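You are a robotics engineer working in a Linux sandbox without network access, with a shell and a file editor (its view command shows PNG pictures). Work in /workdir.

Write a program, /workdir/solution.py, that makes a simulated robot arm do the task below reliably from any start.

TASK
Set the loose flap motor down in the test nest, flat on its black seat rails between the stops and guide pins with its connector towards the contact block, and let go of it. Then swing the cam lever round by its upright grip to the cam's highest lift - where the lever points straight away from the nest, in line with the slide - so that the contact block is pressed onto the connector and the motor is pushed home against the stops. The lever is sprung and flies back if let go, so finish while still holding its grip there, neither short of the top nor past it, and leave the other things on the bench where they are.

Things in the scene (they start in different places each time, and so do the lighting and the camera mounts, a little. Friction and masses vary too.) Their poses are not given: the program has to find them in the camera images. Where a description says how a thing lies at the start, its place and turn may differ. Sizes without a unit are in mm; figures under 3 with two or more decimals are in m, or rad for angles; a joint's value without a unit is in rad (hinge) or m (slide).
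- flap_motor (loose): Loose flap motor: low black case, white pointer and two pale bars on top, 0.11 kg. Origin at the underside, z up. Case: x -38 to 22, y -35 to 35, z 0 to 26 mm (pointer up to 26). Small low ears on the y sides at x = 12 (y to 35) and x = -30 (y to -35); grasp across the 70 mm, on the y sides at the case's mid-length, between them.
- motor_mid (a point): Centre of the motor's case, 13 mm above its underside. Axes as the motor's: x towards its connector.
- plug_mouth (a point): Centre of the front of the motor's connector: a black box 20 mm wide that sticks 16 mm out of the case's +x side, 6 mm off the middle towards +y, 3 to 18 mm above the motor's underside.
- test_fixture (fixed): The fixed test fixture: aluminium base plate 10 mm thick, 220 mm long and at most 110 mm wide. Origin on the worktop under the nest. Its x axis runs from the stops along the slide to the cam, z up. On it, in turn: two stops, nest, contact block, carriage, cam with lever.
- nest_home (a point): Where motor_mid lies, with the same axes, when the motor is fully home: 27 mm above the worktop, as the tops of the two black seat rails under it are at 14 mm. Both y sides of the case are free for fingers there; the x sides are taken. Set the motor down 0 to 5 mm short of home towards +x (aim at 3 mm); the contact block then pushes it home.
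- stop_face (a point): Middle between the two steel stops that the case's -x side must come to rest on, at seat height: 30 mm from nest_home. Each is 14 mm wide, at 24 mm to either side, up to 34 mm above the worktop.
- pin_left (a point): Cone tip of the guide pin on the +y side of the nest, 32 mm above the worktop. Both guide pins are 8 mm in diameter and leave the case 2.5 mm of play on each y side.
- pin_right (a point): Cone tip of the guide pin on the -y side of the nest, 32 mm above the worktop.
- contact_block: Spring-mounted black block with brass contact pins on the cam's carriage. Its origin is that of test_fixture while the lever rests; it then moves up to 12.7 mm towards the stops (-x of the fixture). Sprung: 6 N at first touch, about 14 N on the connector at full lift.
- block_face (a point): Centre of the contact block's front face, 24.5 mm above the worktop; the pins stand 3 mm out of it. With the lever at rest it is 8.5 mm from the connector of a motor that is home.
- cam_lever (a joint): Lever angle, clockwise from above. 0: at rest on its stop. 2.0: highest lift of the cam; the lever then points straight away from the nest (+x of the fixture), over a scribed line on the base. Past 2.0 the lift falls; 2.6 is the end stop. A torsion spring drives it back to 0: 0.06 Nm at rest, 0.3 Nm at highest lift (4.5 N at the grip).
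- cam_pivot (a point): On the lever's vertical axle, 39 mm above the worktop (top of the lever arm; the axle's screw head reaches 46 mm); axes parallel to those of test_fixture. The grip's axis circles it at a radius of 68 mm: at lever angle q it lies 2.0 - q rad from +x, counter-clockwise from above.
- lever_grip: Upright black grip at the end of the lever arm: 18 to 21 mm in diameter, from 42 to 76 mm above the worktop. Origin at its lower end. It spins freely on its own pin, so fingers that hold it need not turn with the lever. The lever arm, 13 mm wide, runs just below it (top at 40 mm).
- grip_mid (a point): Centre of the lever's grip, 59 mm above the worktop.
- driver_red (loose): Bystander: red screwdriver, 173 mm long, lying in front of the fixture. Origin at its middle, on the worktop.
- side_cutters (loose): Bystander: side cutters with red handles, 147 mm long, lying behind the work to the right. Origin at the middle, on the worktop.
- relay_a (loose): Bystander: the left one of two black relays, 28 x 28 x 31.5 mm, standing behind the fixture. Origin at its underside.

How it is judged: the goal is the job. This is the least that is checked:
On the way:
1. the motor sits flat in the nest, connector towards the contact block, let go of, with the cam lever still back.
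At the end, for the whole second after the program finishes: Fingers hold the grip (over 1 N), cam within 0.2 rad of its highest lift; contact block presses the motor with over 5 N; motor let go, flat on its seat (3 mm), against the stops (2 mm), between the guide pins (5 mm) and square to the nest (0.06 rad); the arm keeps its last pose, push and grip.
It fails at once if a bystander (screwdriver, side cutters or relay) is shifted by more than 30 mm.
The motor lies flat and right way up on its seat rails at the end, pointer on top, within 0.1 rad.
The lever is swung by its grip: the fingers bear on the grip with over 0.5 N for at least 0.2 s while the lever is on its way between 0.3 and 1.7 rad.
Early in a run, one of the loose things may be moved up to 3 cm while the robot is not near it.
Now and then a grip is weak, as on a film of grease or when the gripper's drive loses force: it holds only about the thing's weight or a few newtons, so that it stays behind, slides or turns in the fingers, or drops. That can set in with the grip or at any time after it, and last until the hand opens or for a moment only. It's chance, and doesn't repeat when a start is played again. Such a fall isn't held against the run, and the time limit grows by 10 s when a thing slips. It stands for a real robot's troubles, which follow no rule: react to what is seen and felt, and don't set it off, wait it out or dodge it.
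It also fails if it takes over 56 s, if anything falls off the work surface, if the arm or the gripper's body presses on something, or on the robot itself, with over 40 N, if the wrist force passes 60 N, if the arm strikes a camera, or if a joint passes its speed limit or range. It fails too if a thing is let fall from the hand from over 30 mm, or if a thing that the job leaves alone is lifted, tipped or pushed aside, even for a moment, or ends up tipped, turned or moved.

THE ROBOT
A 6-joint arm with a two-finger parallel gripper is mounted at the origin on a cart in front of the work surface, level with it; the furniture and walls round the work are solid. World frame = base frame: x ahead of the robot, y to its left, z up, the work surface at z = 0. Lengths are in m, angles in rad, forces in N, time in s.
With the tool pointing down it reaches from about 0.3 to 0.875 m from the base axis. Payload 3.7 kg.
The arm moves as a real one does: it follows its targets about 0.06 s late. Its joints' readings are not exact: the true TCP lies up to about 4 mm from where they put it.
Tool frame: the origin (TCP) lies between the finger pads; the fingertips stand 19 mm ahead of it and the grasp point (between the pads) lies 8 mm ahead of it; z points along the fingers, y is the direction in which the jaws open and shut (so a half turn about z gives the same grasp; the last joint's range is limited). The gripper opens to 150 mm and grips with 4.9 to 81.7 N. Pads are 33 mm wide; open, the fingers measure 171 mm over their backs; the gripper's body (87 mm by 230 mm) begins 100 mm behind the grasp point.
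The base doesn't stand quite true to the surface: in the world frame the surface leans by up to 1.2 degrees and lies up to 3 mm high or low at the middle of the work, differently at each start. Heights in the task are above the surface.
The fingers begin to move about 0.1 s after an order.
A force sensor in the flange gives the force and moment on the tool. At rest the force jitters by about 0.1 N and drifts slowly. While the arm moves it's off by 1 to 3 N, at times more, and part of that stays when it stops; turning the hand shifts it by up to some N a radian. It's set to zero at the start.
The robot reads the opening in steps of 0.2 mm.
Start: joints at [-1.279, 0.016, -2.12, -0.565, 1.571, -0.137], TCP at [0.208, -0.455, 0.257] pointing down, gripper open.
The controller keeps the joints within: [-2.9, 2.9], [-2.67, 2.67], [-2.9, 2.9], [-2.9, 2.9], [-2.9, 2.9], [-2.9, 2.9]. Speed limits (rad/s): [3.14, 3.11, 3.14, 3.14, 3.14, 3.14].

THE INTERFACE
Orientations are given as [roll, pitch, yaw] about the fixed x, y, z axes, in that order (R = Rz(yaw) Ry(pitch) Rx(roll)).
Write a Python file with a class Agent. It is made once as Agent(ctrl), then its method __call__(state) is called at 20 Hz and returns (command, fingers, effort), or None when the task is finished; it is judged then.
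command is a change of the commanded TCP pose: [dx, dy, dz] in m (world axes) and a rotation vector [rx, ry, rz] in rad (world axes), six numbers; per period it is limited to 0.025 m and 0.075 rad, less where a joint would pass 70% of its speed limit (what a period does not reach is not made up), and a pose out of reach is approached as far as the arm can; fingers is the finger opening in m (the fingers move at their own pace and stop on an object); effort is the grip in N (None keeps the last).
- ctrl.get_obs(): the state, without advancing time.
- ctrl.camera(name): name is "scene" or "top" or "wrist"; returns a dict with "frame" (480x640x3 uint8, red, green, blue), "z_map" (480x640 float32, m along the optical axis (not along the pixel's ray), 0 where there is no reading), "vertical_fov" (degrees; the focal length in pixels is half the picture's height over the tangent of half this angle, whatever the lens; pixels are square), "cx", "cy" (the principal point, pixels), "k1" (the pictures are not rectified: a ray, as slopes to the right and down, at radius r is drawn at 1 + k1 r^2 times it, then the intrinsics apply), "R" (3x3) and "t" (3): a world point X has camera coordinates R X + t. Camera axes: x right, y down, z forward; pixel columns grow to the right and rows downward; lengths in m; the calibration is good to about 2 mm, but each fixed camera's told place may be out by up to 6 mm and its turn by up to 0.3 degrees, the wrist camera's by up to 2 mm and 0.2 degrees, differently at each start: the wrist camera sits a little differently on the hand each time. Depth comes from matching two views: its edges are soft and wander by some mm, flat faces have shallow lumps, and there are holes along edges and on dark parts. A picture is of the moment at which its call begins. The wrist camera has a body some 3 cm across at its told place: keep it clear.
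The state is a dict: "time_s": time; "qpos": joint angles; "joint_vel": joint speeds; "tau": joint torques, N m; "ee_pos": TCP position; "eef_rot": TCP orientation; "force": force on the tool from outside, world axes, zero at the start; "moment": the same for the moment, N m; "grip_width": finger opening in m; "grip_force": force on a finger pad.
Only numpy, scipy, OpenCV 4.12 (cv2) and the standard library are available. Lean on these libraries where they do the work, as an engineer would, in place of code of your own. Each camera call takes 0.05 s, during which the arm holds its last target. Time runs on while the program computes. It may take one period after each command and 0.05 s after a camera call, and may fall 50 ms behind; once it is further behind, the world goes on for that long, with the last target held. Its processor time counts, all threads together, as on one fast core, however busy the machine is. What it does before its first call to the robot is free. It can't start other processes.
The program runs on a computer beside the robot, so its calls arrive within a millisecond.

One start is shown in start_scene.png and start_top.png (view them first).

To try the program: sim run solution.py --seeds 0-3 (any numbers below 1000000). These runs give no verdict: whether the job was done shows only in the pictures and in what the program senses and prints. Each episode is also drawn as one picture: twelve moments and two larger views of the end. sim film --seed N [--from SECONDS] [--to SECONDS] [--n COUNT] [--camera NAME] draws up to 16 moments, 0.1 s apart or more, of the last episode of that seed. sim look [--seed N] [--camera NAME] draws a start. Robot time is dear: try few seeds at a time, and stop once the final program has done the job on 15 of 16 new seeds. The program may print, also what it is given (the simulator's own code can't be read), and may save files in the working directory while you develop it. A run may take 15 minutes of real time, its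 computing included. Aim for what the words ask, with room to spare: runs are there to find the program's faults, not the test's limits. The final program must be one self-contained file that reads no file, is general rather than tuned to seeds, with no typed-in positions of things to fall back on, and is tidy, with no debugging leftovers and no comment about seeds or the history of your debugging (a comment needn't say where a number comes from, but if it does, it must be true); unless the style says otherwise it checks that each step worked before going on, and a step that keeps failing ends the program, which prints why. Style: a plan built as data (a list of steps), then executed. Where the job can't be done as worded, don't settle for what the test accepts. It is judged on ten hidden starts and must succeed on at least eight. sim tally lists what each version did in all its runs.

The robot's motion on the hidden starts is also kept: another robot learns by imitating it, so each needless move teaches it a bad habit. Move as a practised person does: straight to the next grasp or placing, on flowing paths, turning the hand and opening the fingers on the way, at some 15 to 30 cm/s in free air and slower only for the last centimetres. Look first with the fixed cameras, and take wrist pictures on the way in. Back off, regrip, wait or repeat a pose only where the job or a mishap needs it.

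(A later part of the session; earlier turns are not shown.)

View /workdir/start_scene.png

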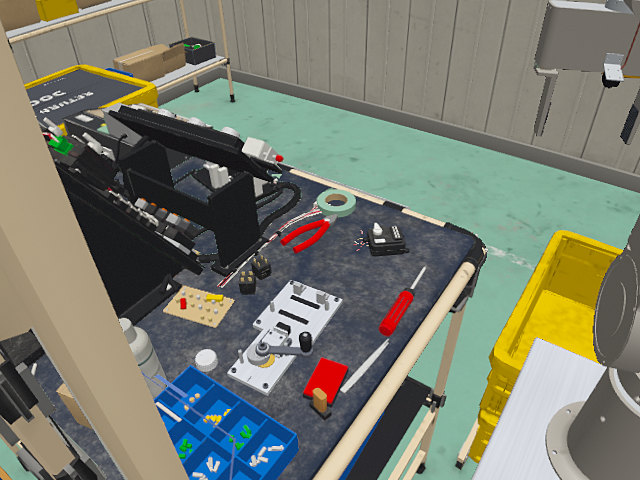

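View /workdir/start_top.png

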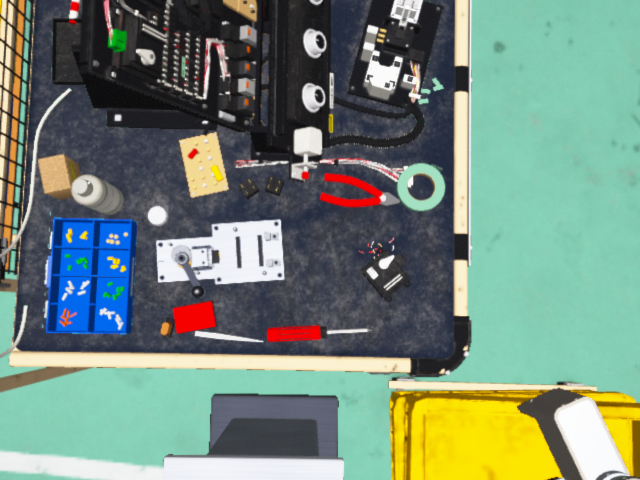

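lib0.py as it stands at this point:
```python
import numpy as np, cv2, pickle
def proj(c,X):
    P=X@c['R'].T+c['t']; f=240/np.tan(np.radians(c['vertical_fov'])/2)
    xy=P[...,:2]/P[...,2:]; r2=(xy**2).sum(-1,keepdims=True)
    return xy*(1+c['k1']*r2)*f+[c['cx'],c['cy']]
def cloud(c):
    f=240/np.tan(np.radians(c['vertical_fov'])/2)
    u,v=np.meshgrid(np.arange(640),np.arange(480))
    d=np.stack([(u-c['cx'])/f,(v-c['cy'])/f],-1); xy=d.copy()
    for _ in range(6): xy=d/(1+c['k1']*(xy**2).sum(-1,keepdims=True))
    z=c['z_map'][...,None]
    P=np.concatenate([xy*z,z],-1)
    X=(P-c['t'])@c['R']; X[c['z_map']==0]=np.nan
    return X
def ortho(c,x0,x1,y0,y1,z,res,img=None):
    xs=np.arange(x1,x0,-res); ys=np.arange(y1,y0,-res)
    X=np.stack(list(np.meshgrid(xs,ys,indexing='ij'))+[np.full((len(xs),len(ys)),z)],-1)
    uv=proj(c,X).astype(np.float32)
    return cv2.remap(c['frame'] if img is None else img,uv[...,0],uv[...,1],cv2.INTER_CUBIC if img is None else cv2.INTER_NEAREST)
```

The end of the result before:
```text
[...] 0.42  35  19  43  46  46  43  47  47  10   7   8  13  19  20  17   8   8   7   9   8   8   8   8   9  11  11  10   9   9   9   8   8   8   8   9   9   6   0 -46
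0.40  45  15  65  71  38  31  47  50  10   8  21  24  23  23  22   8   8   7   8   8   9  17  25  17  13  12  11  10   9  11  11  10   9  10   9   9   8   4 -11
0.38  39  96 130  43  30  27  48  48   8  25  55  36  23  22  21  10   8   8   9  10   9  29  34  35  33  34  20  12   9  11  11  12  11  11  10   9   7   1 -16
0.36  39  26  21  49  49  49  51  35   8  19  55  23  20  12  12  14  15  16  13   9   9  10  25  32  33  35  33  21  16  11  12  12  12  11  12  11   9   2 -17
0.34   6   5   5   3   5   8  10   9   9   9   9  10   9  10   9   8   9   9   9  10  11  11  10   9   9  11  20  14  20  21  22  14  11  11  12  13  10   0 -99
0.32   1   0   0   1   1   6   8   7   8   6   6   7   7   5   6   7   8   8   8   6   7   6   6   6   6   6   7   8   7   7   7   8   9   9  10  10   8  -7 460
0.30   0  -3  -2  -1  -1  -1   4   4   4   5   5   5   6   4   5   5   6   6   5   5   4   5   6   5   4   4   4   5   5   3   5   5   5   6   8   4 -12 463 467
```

```bash
cd /workdir; python3 -c "
from lib0 import *
im=np.full((900,1600,3),255,np.uint8)
for i in range(8):
  d=pickle.load(open(f'data/s{i}.pkl','rb'))
  for k in ('scene','top'):
    X=cloud(d[k]).reshape(-1,3); C=d[k]['frame'].reshape(-1,3)
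    m=(X[:,0]>.55)&(X[:,0]<.72)&(X[:,1]>-.2)&(X[:,1]<.1)&(X[:,2]>.05)&(X[:,2]<.35)
    P=X[m]; print(i,k,np.sort(P[P[:,2]>.11,0])[[0,10,50]].round(3))
    if i<3:
     for p,c in zip(P,C[m]):
      c=tuple(int(v*.8) for v in c[::-1])
      cv2.circle(im,(int((p[0]-.55)*3000),int(900-p[2]*3000)),1,c,-1)
      cv2.circle(im,(int(650+(.1-p[1])*3000),int(900-(p[0]-.5)*3000)),1,c,-1)
for x in np.arange(.56,.72,.02):
  cv2.putText(im,'%.2f'%x,(int((x-.55)*3000)-15,890),0,.5,(0,0,255));cv2.putText(im,'%.2f'%x,(600,int(900-(x-.5)*3000)),0,.5,(0,0,255))
for z in np.arange(.04,.3,.02): cv2.putText(im,'%.2f'%z,(0,int(900-z*3000)),0,.5,(255,0,0))
for y in np.arange(-.2,.1,.02): cv2.putText(im,'%.2f'%y,(int(650+(.1-y)*3000)-20,890),0,.5,(0,120,0))
cv2.imwrite('pics/a.png',im)
cv2.imwrite('pics/b.png',cv2.resize(d['scene']['frame'][80:330,100:420,::-1],None,fx=4,fy=4,interpolation=cv2.INTER_CUBIC))
"
```

View /workdir/pics/a.png

View /workdir/pics/b.png

```text
0 scene [0.609 0.612 0.618]
0 top [0.61  0.611 0.613]
1 scene [0.614 0.616 0.623]
1 top [0.618 0.619 0.622]
2 scene [0.609 0.611 0.617]
2 top [0.619 0.619 0.622]
3 scene [0.62  0.623 0.629]
3 top [0.615 0.616 0.619]
4 scene [0.612 0.615 0.622]
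4 top [0.614 0.615 0.617]
5 scene [0.62  0.622 0.63 ]
5 top [0.618 0.619 0.621]
6 scene [0.618 0.62  0.627]
6 top [0.616 0.616 0.619]
7 scene [0.608 0.61  0.616]
7 top [0.611 0.612 0.614]
```

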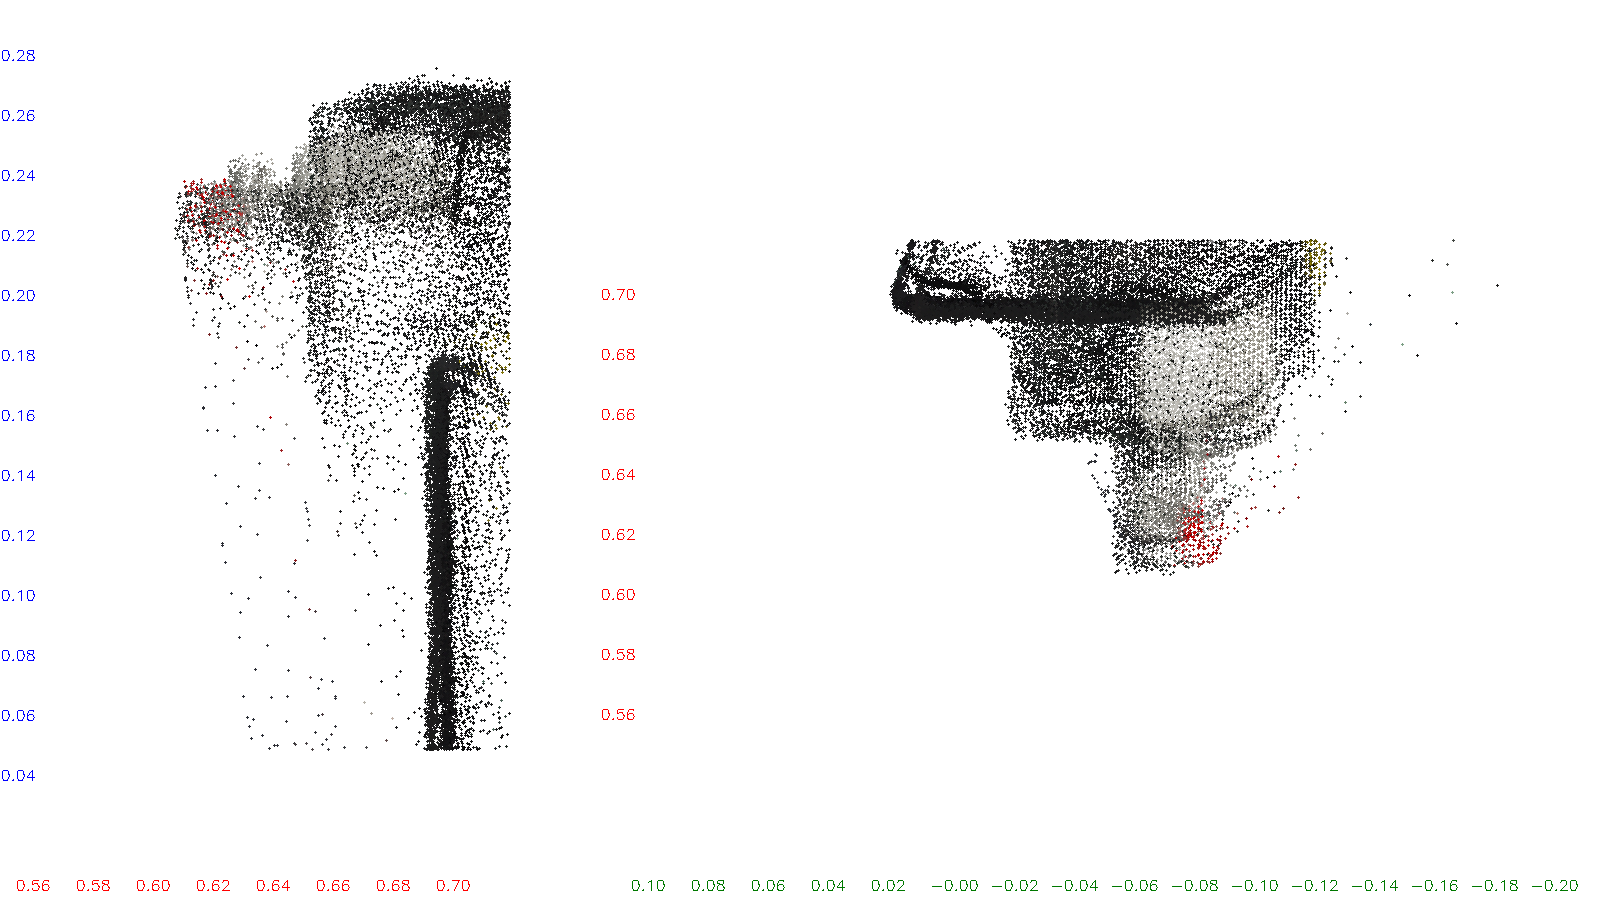

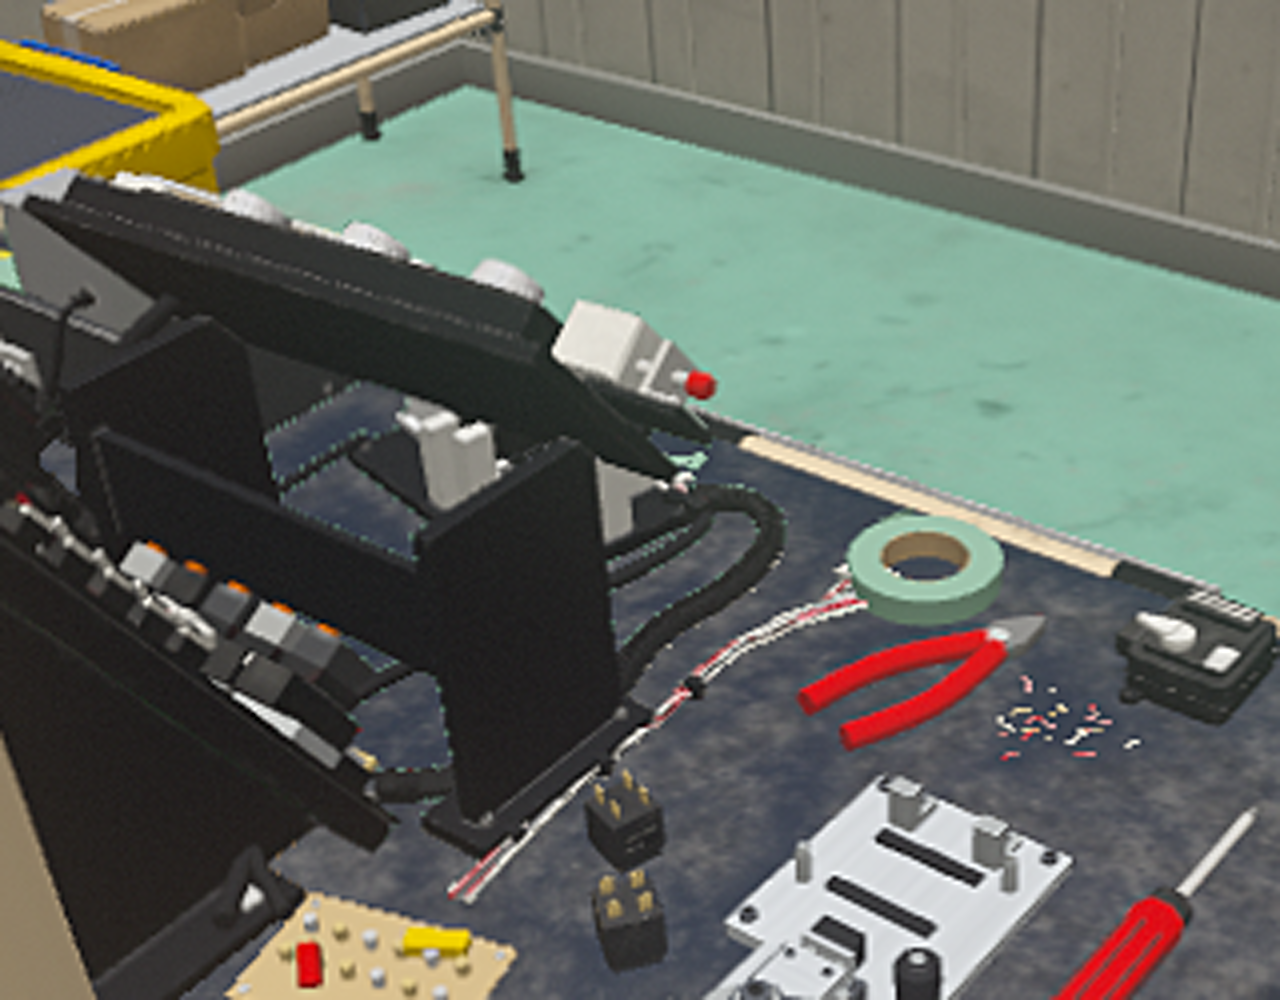

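```bash
cd /workdir; cat > survey.py <<'E'
import numpy as np, pickle, cv2, sys
sys.path.insert(0,'/workdir')
from scipy.spatial.transform import Rotation as Rot
def cloud(c):
    f=240/np.tan(np.radians(c['vertical_fov'])/2)
    u,v=np.meshgrid(np.arange(640),np.arange(480))
    d=np.stack([(u-c['cx'])/f,(v-c['cy'])/f],-1); xy=d.copy()
    for _ in range(3): xy=d/(1+c['k1']*(xy**2).sum(-1,keepdims=True))
    z=c['z_map'][...,None]
    X=(np.concatenate([xy*z,z],-1)-c['t'])@c['R']; X[c['z_map']==0]=np.nan
    return X
class Agent:
    def __init__(s, ctrl):
        s.c=ctrl; s.g=s.run(); s.log=[]; s.shots=[]; s.w=.15
    def __call__(s, st):
        s.st=st
        return next(s.g,None)
    def go(s,p,yaw,T):
        p0,R0=s.p.copy(),s.R; R1=Rot.from_euler('xyz',[np.pi,0,yaw]); rv=(R1*R0.inv()).as_rotvec()
        n=int(T*20)
        for i in range(1,n+11):
            u=min(1,i/n); u=u*u*(3-2*u)
            q=p0+(p-p0)*u; R=Rot.from_rotvec(rv*u)*R0
            c=np.r_[q-s.p,(R*s.R.inv()).as_rotvec()]; s.p,s.R=q,R
            s.log.append((s.st,q))
            yield c,s.w,20
        s.shots.append(dict(st=s.st,**{k:s.c.camera(k) for k in('wrist','scene','top')}))
    def run(s):
        s.p=np.array(s.st['ee_pos']); s.R=Rot.from_euler('xyz',s.st['eef_rot'])
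        top=s.c.camera('top'); X=cloud(top)
        m=(X[...,0]>.42)&(X[...,0]<.57)&(X[...,1]<-.16)&(X[...,1]>-.34)&(X[...,2]>.02)&(top['frame'].max(-1)<70)
        mo=np.median(X[m],0); print(mo)
        s.shots.append(dict(top=top))
        yield from s.go(np.r_[mo[:2],.16],-np.pi/2,2)
        yield from s.go(np.r_[mo[:2],.075],-np.pi/2,1)
        s.w=.1
        yield from s.go(np.r_[mo[:2],.075],0,2)
        yield from s.go(np.array([.47,-.1,.12]),-np.pi/2,2)
        yield from s.go(np.array([.47,-.04,.11]),-np.pi/2,1)
        yield from s.go(np.array([.47,.06,.12]),-np.pi/2,1)
        yield from s.go(np.array([.42,.06,.14]),0,2)
        yield from s.go(np.array([.47,-.04,.12]),np.pi/2,2)
        yield from s.go(np.array([.30,.2,.3]),0,2)
        pickle.dump((s.shots,s.log),open('/workdir/data/v%d.pkl'%int(top['cx']*100),'wb'))
E
sim run survey.py --seeds 0-1; ls data pics
```

```text
seed 0: ran (22.2 s)
  peaks (forces smoothed over 0.04 s; joint_speed as a share of its limit): {'wrist_N': 0.77, 'joint_speed': 0.53}
  printed:
    [ 0.48383119 -0.28487492  0.02837315]
seed 1: ran (22.3 s, 0.1 s of it while the program computed)
  peaks (forces smoothed over 0.04 s; joint_speed as a share of its limit): {'wrist_N': 0.75, 'joint_speed': 0.53}
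  printed:
    [ 0.51495786 -0.23553681  0.02560759]
seed 0 drawn, picture: /workdir/pics/film_10_0.png
seed 1 drawn, picture: /workdir/pics/film_10_1.png
2 run
data:
s0.pkl
s1.pkl
s2.pkl
s3.pkl
s4.pkl
s5.pkl
s6.pkl
s7.pkl
v32433.pkl

pics:
a.png
b.png
film_10_0.png
film_10_1.png
h.png
w.png
```

```bash
cd /workdir; python3 -c "
from lib0 import *
S,L=pickle.load(open('data/v32433.pkl','rb'))
S=S[1:]
cv2.imwrite('pics/a.png',np.vstack([np.hstack([s['wrist']['frame'] for s in S[i:i+3]]) for i in (0,3,6)])[...,::-1])
cv2.imwrite('pics/b.png',np.vstack([np.hstack([s['scene']['frame'] for s in S[i:i+3]]) for i in (0,3,6)])[...,::-1])
from scipy.spatial.transform import Rotation as Rot
for s in S:
  st=s['st'];R=Rot.from_euler('xyz',st['eef_rot']).as_matrix();c=s['wrist']
  print(st['ee_pos'].round(4),st['qpos'].round(2),st['force'].round(2),(R.T@(-c['R'].T@c['t']-st['ee_pos'])).round(4))
print(c['R']@R)
for st,q in L[:60:3]: print(st['time_s'],((q-st['ee_pos'])*1000).round(1),st['force'].round(1))
"
```

View /workdir/pics/a.png

View /workdir/pics/b.png

```text
[ 0.5151 -0.2359  0.1608] [-0.55  0.34 -2.1  -0.86  1.57  1.02] [-2.79 -0.55 -0.08] [ 0.0849 -0.0214 -0.1873]
[ 0.5151 -0.236   0.0756] [-0.55  0.54 -2.17 -1.14  1.57  1.02] [-2.77 -0.41 -0.08] [ 0.0849 -0.0214 -0.1873]
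[ 0.5151 -0.2361  0.0757] [-0.55  0.54 -2.17 -1.15  1.57 -0.55] [ 2.76  6.77 -0.05] [ 0.0849 -0.0215 -0.1873]
[ 0.4701 -0.1006  0.1208] [-0.35  0.29 -2.4  -1.12  1.57  1.22] [-1.86 -1.28  0.3 ] [ 0.0849 -0.0215 -0.1873]
[ 0.4701 -0.0403  0.1105] [-0.23  0.31 -2.43 -1.18  1.57  1.34] [-1.94 -1.4   0.27] [ 0.0849 -0.0215 -0.1873]
[0.4701 0.0595 0.1206] [-0.02  0.28 -2.41 -1.13  1.57  1.55] [-2.37 -0.8   0.53] [ 0.0849 -0.0214 -0.1873]
[0.4202 0.0595 0.1408] [-0.02  0.13 -2.53 -1.09  1.57 -0.02] [ 2.79  5.95 -0.16] [ 0.0849 -0.0214 -0.1873]
[ 0.4701 -0.0406  0.1207] [-0.23  0.28 -2.42 -1.13  1.57 -1.8 ] [-5.14 11.61  0.24] [ 0.0849 -0.0215 -0.1873]
[0.3001 0.1996 0.3004] [ 0.4  -0.43 -2.29 -0.3   1.57  0.4 ] [ 2.64  5.95 -0.07] [ 0.0849 -0.0214 -0.1873]
[[ 3.16565509e-04  9.99999950e-01 -1.24858125e-05]
 [-9.66161519e-01  3.02632867e-04 -2.57937644e-01]
 [-2.57937628e-01  9.37174731e-05  9.66161566e-01]]
0.0 [ 0.6  0.4 -0.2] [0. 0. 0.]
0.3 [ 6.8  5.2 -2.6] [-0.8 -0.1  0.4]
0.45 [12.   9.1 -4.4] [-1.2 -0.3  0.6]
0.6 [16.2 12.  -6.5] [-0.7 -0.1  0.1]
0.75 [19.5 14.3 -8. ] [-0.6  0.3 -1.9]
0.9 [21.7 15.8 -8.7] [-1.1 -0.1  0.3]
1.05 [22.8 16.6 -9. ] [-2.3 -1.   1.2]
1.2 [22.9 16.6 -9. ] [-1.3 -0.9 -0.1]
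1.35 [22.7 15.2 -7.9] [-1.8 -0.8  0.5]
1.5 [20.7 13.8 -7.2] [-1.8 -1.  -0.4]
1.65 [17.7 11.7 -6.2] [-2.7  0.7 -0.4]
1.8 [13.7  8.8 -4.9] [-2.9  0.   1.1]
1.95 [ 8.6  5.1 -3.2] [-1.1 -0.1 -0.5]
2.1 [ 2.4  1.  -1.3] [-2.  -0.5 -0.1]
2.25 [-0.1 -0.1 -0.6] [-2.6 -1.1 -0.1]
2.4 [-0.   0.  -0.6] [-2.8 -1.   0. ]
2.55 [-0.   0.3 -0.7] [-2.8 -0.7 -0.3]
2.85 [-0.2  0.5 -3.2] [-2.6 -0.6 -0. ]
3.0 [ -1.5   1.3 -10.8] [-3.1 -1.1  1.1]
3.15 [ -0.6   0.7 -12.7] [-1.9 -0.6  1. ]
```

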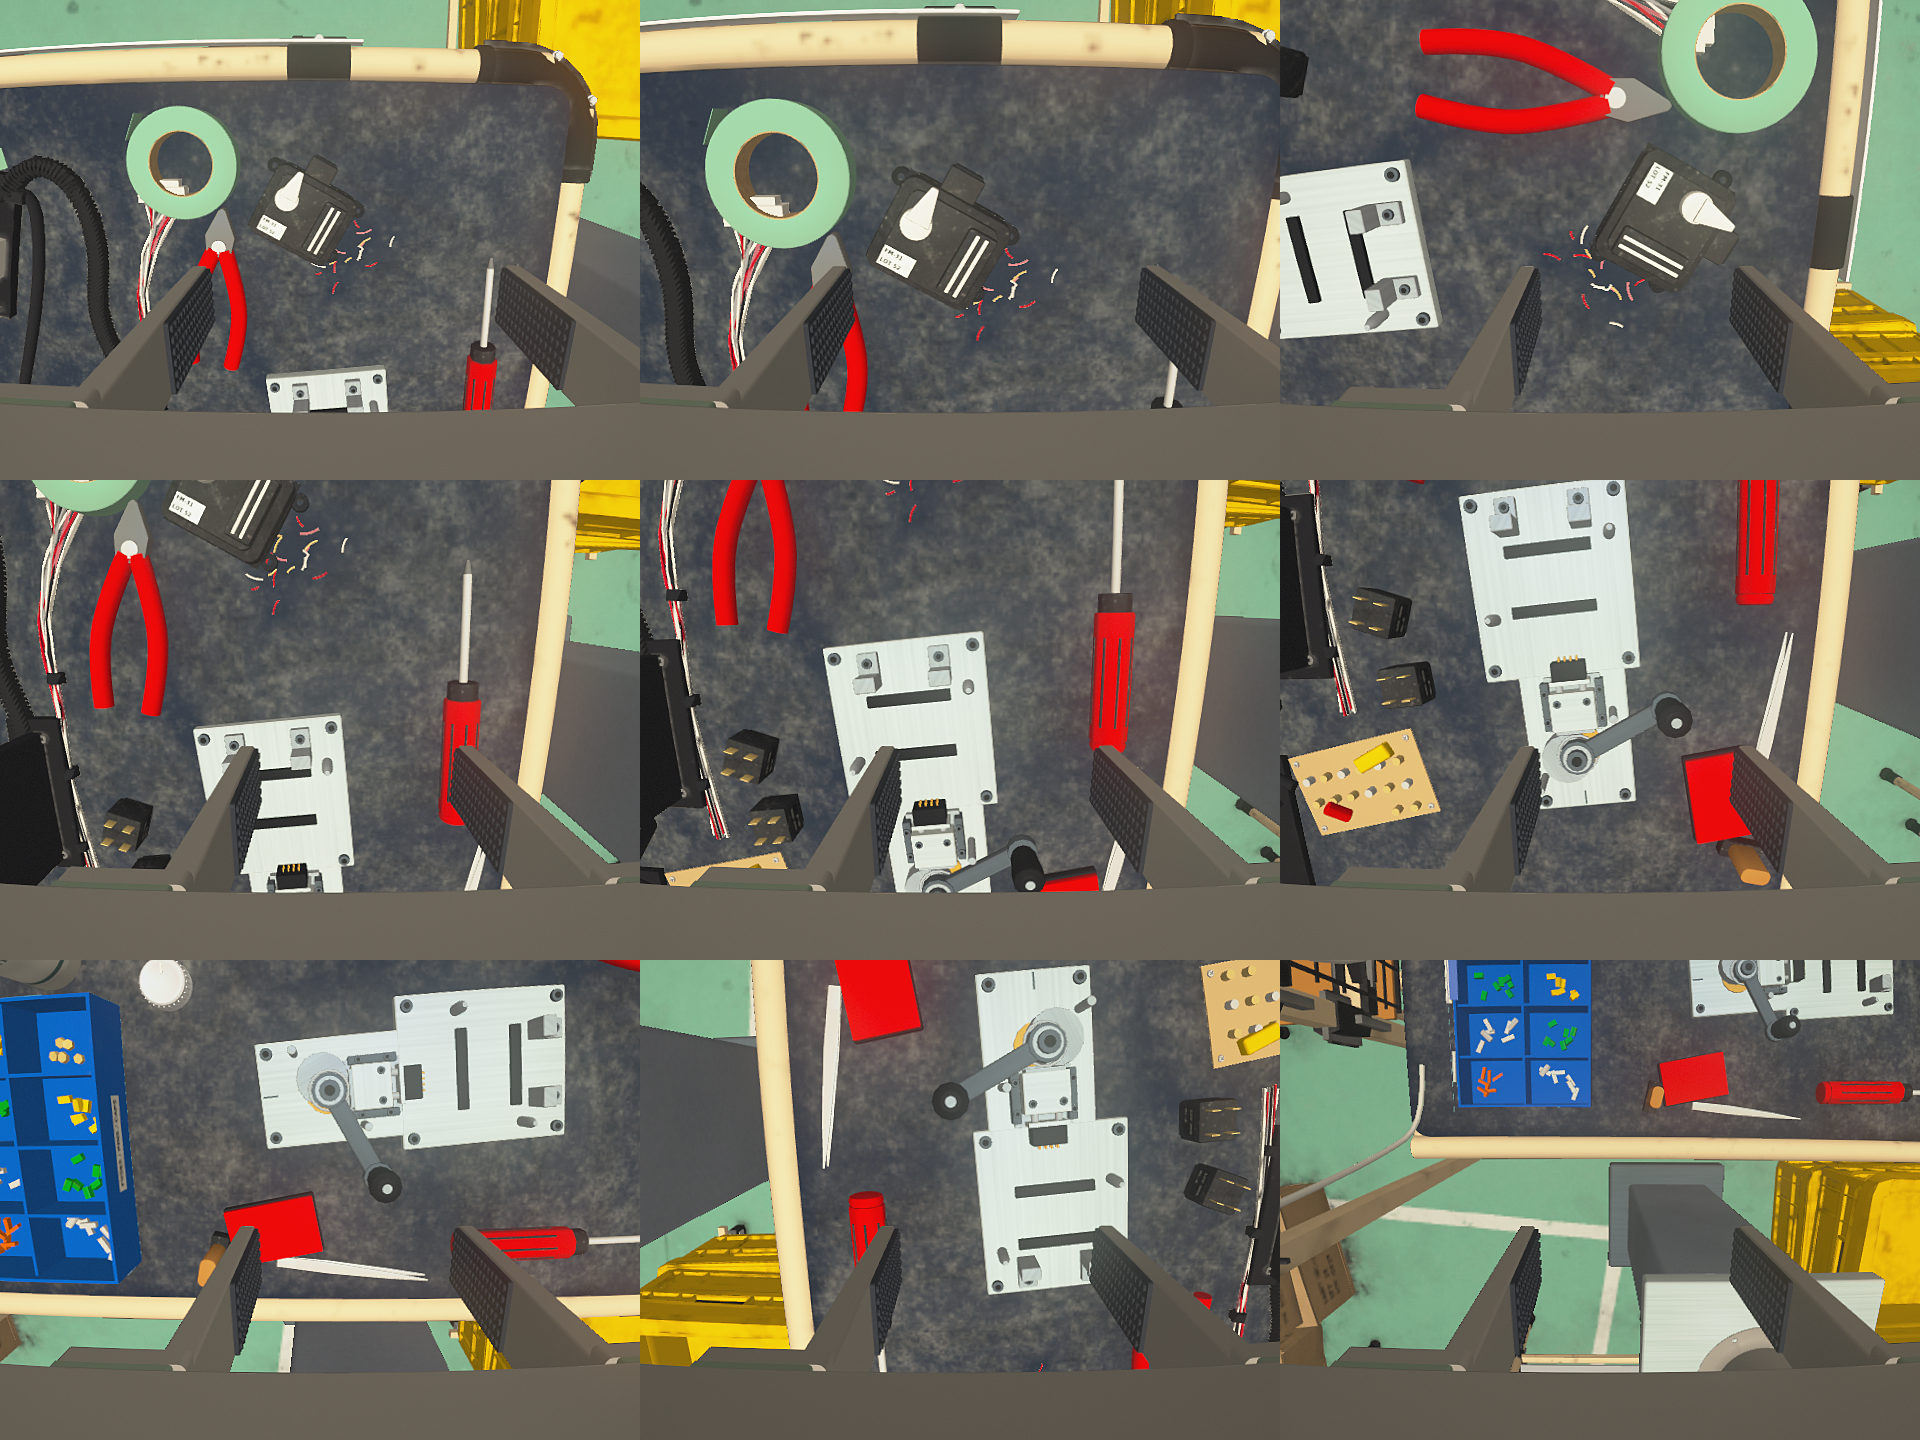

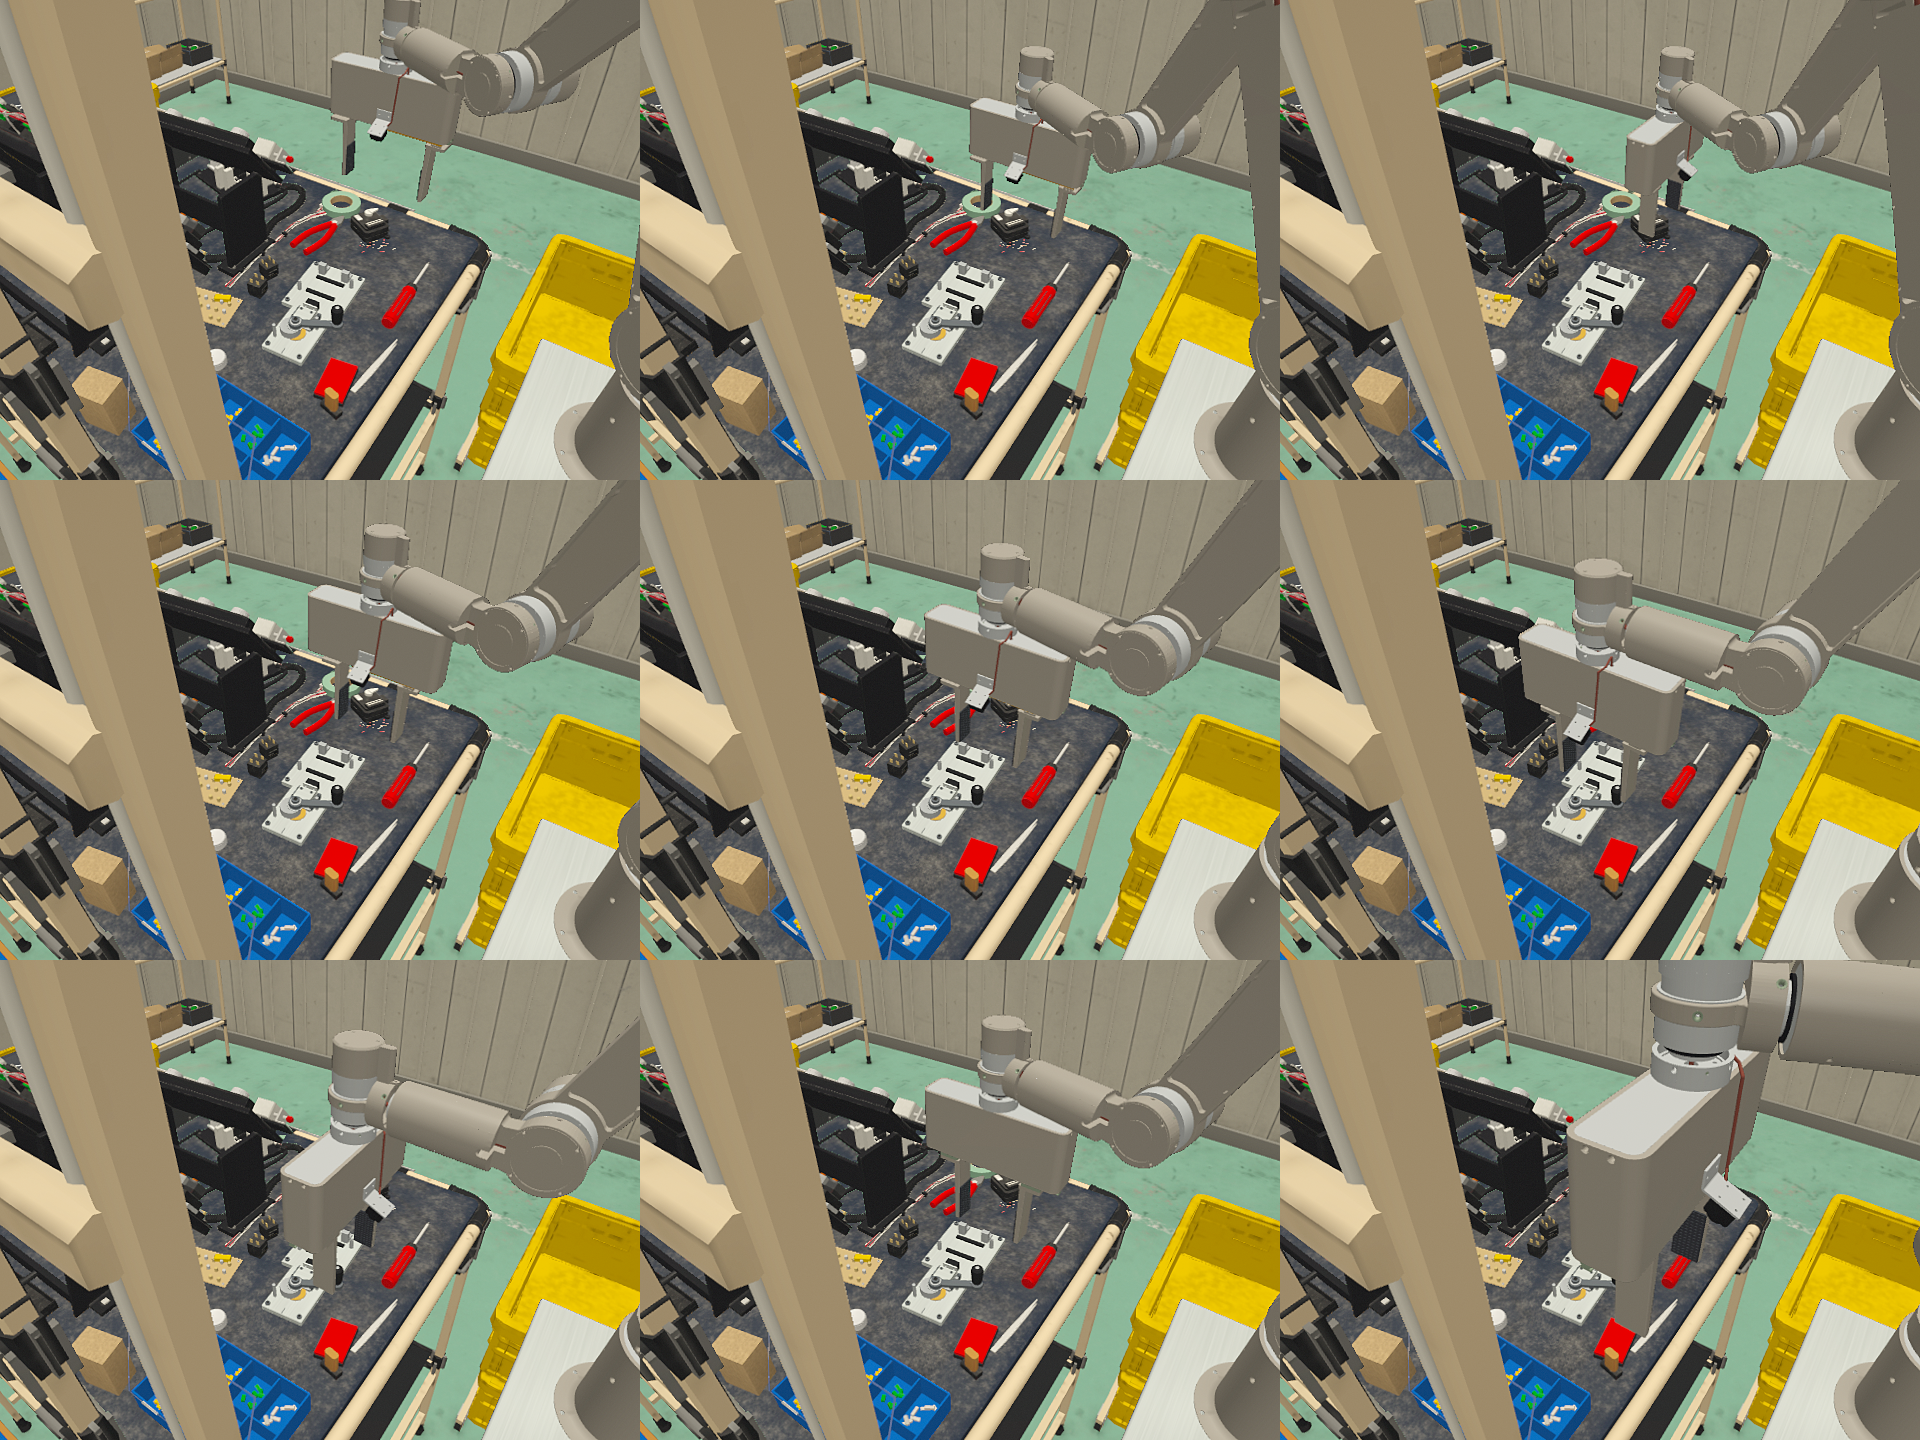

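```bash
cd /workdir; python3 -c "
from lib0 import *
S,L=pickle.load(open('data/v32433.pkl','rb'))
S=S[1:]
from scipy.spatial.transform import Rotation as Rot
im=np.full((1000,1800,3),255,np.uint8)
for s in S[3:]:
  st=s['st'];R=Rot.from_euler('xyz',st['eef_rot']).as_matrix()
  for k in ('scene','top'):
    X=cloud(s[k]).reshape(-1,3); C=s[k]['frame'].reshape(-1,3)
    P=(X-st['ee_pos'])@R
    m=(abs(P[:,0])<.12)&(abs(P[:,1])<.135)&(P[:,2]<.025)&(P[:,2]>-.3)
    for p,c in zip(P[m],C[m]):
      c=tuple(int(v*.8) for v in c[::-1])
      cv2.circle(im,(int(400+p[0]*3000),int(900+p[2]*3000)),0,c,-1)
      cv2.circle(im,(int(1300+p[1]*3000),int(900+p[2]*3000)),0,c,-1)
for x in np.arange(-.12,.121,.02):
  cv2.putText(im,'%d'%round(x*1e3),(int(400+x*3000)-10,990),0,.5,(0,0,255));cv2.putText(im,'%d'%round(x*1e3),(int(1300+x*3000)-10,990),0,.5,(0,0,255))
for z in np.arange(-.28,.03,.02): cv2.putText(im,'%d'%round(z*1e3),(820,int(905+z*3000)),0,.5,(255,0,0))
cv2.imwrite('pics/a.png',im)
# plane fits
for s in S:
 for k in ('wrist','top','scene'):
  X=cloud(s[k]).reshape(-1,3); X=X[(abs(X[:,2])<.015)&(X[:,0]>.38)&(X[:,0]<.62)&(X[:,1]>-.32)&(X[:,1]<.2)]
  A=np.c_[X[:,0]-.5,X[:,1]+.05,np.ones(len(X))]; w=np.ones(len(X),bool)
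  for t in (.006,.004,.003,.003,.003,.003):
    c=np.linalg.lstsq(A[w],X[w,2],rcond=None)[0]; r=X[:,2]-A@c; w=abs(r)<t
  print(k,(c*1000).round(1),(r[w].std()*1000).round(2),end=' | ')
 print()
"
```

View /workdir/pics/a.png

```text
wrist [-11.9  -0.7   2.1] 0.78 | top [-17.4   1.6  -1.7] 1.65 | scene [-14.6   2.8  -4.4] 1.34 | 
wrist [-12.1  -1.    2.1] 0.7 | top [-18.5   5.   -1.8] 1.65 | scene [-12.5   1.3  -4.1] 1.33 | 
wrist [-13.5  -0.7   2.2] 0.72 | top [-13.6   2.1  -1.4] 1.65 | scene [-13.2   1.7  -4.2] 1.31 | 
wrist [-12.1  -0.5   2. ] 0.77 | top [-15.6   3.8  -1.8] 1.64 | scene [-13.2   1.4  -4.1] 1.31 | 
wrist [-12.4   0.5   1.9] 0.76 | top [-16.2   4.   -1.8] 1.63 | scene [-15.9   2.8  -4.4] 1.3 | 
wrist [-12.5   1.    1.7] 0.76 | top [-13.8   5.3  -1.8] 1.64 | scene [-12.7   1.5  -4.2] 1.3 | 
wrist [-14.    1.3   1.5] 0.78 | top [-20.4   5.   -1.8] 1.63 | scene [-15.2   1.4  -4.4] 1.29 | 
wrist [-14.   -0.6   1.8] 0.75 | top [-17.8   3.   -2. ] 1.63 | scene [-14.9   2.3  -4.3] 1.33 | 
wrist [-15.1   2.5   0.5] 0.96 | top [-15.9   3.8  -2.1] 1.63 | scene [-16.8  -1.8  -3.5] 1.28 |
```

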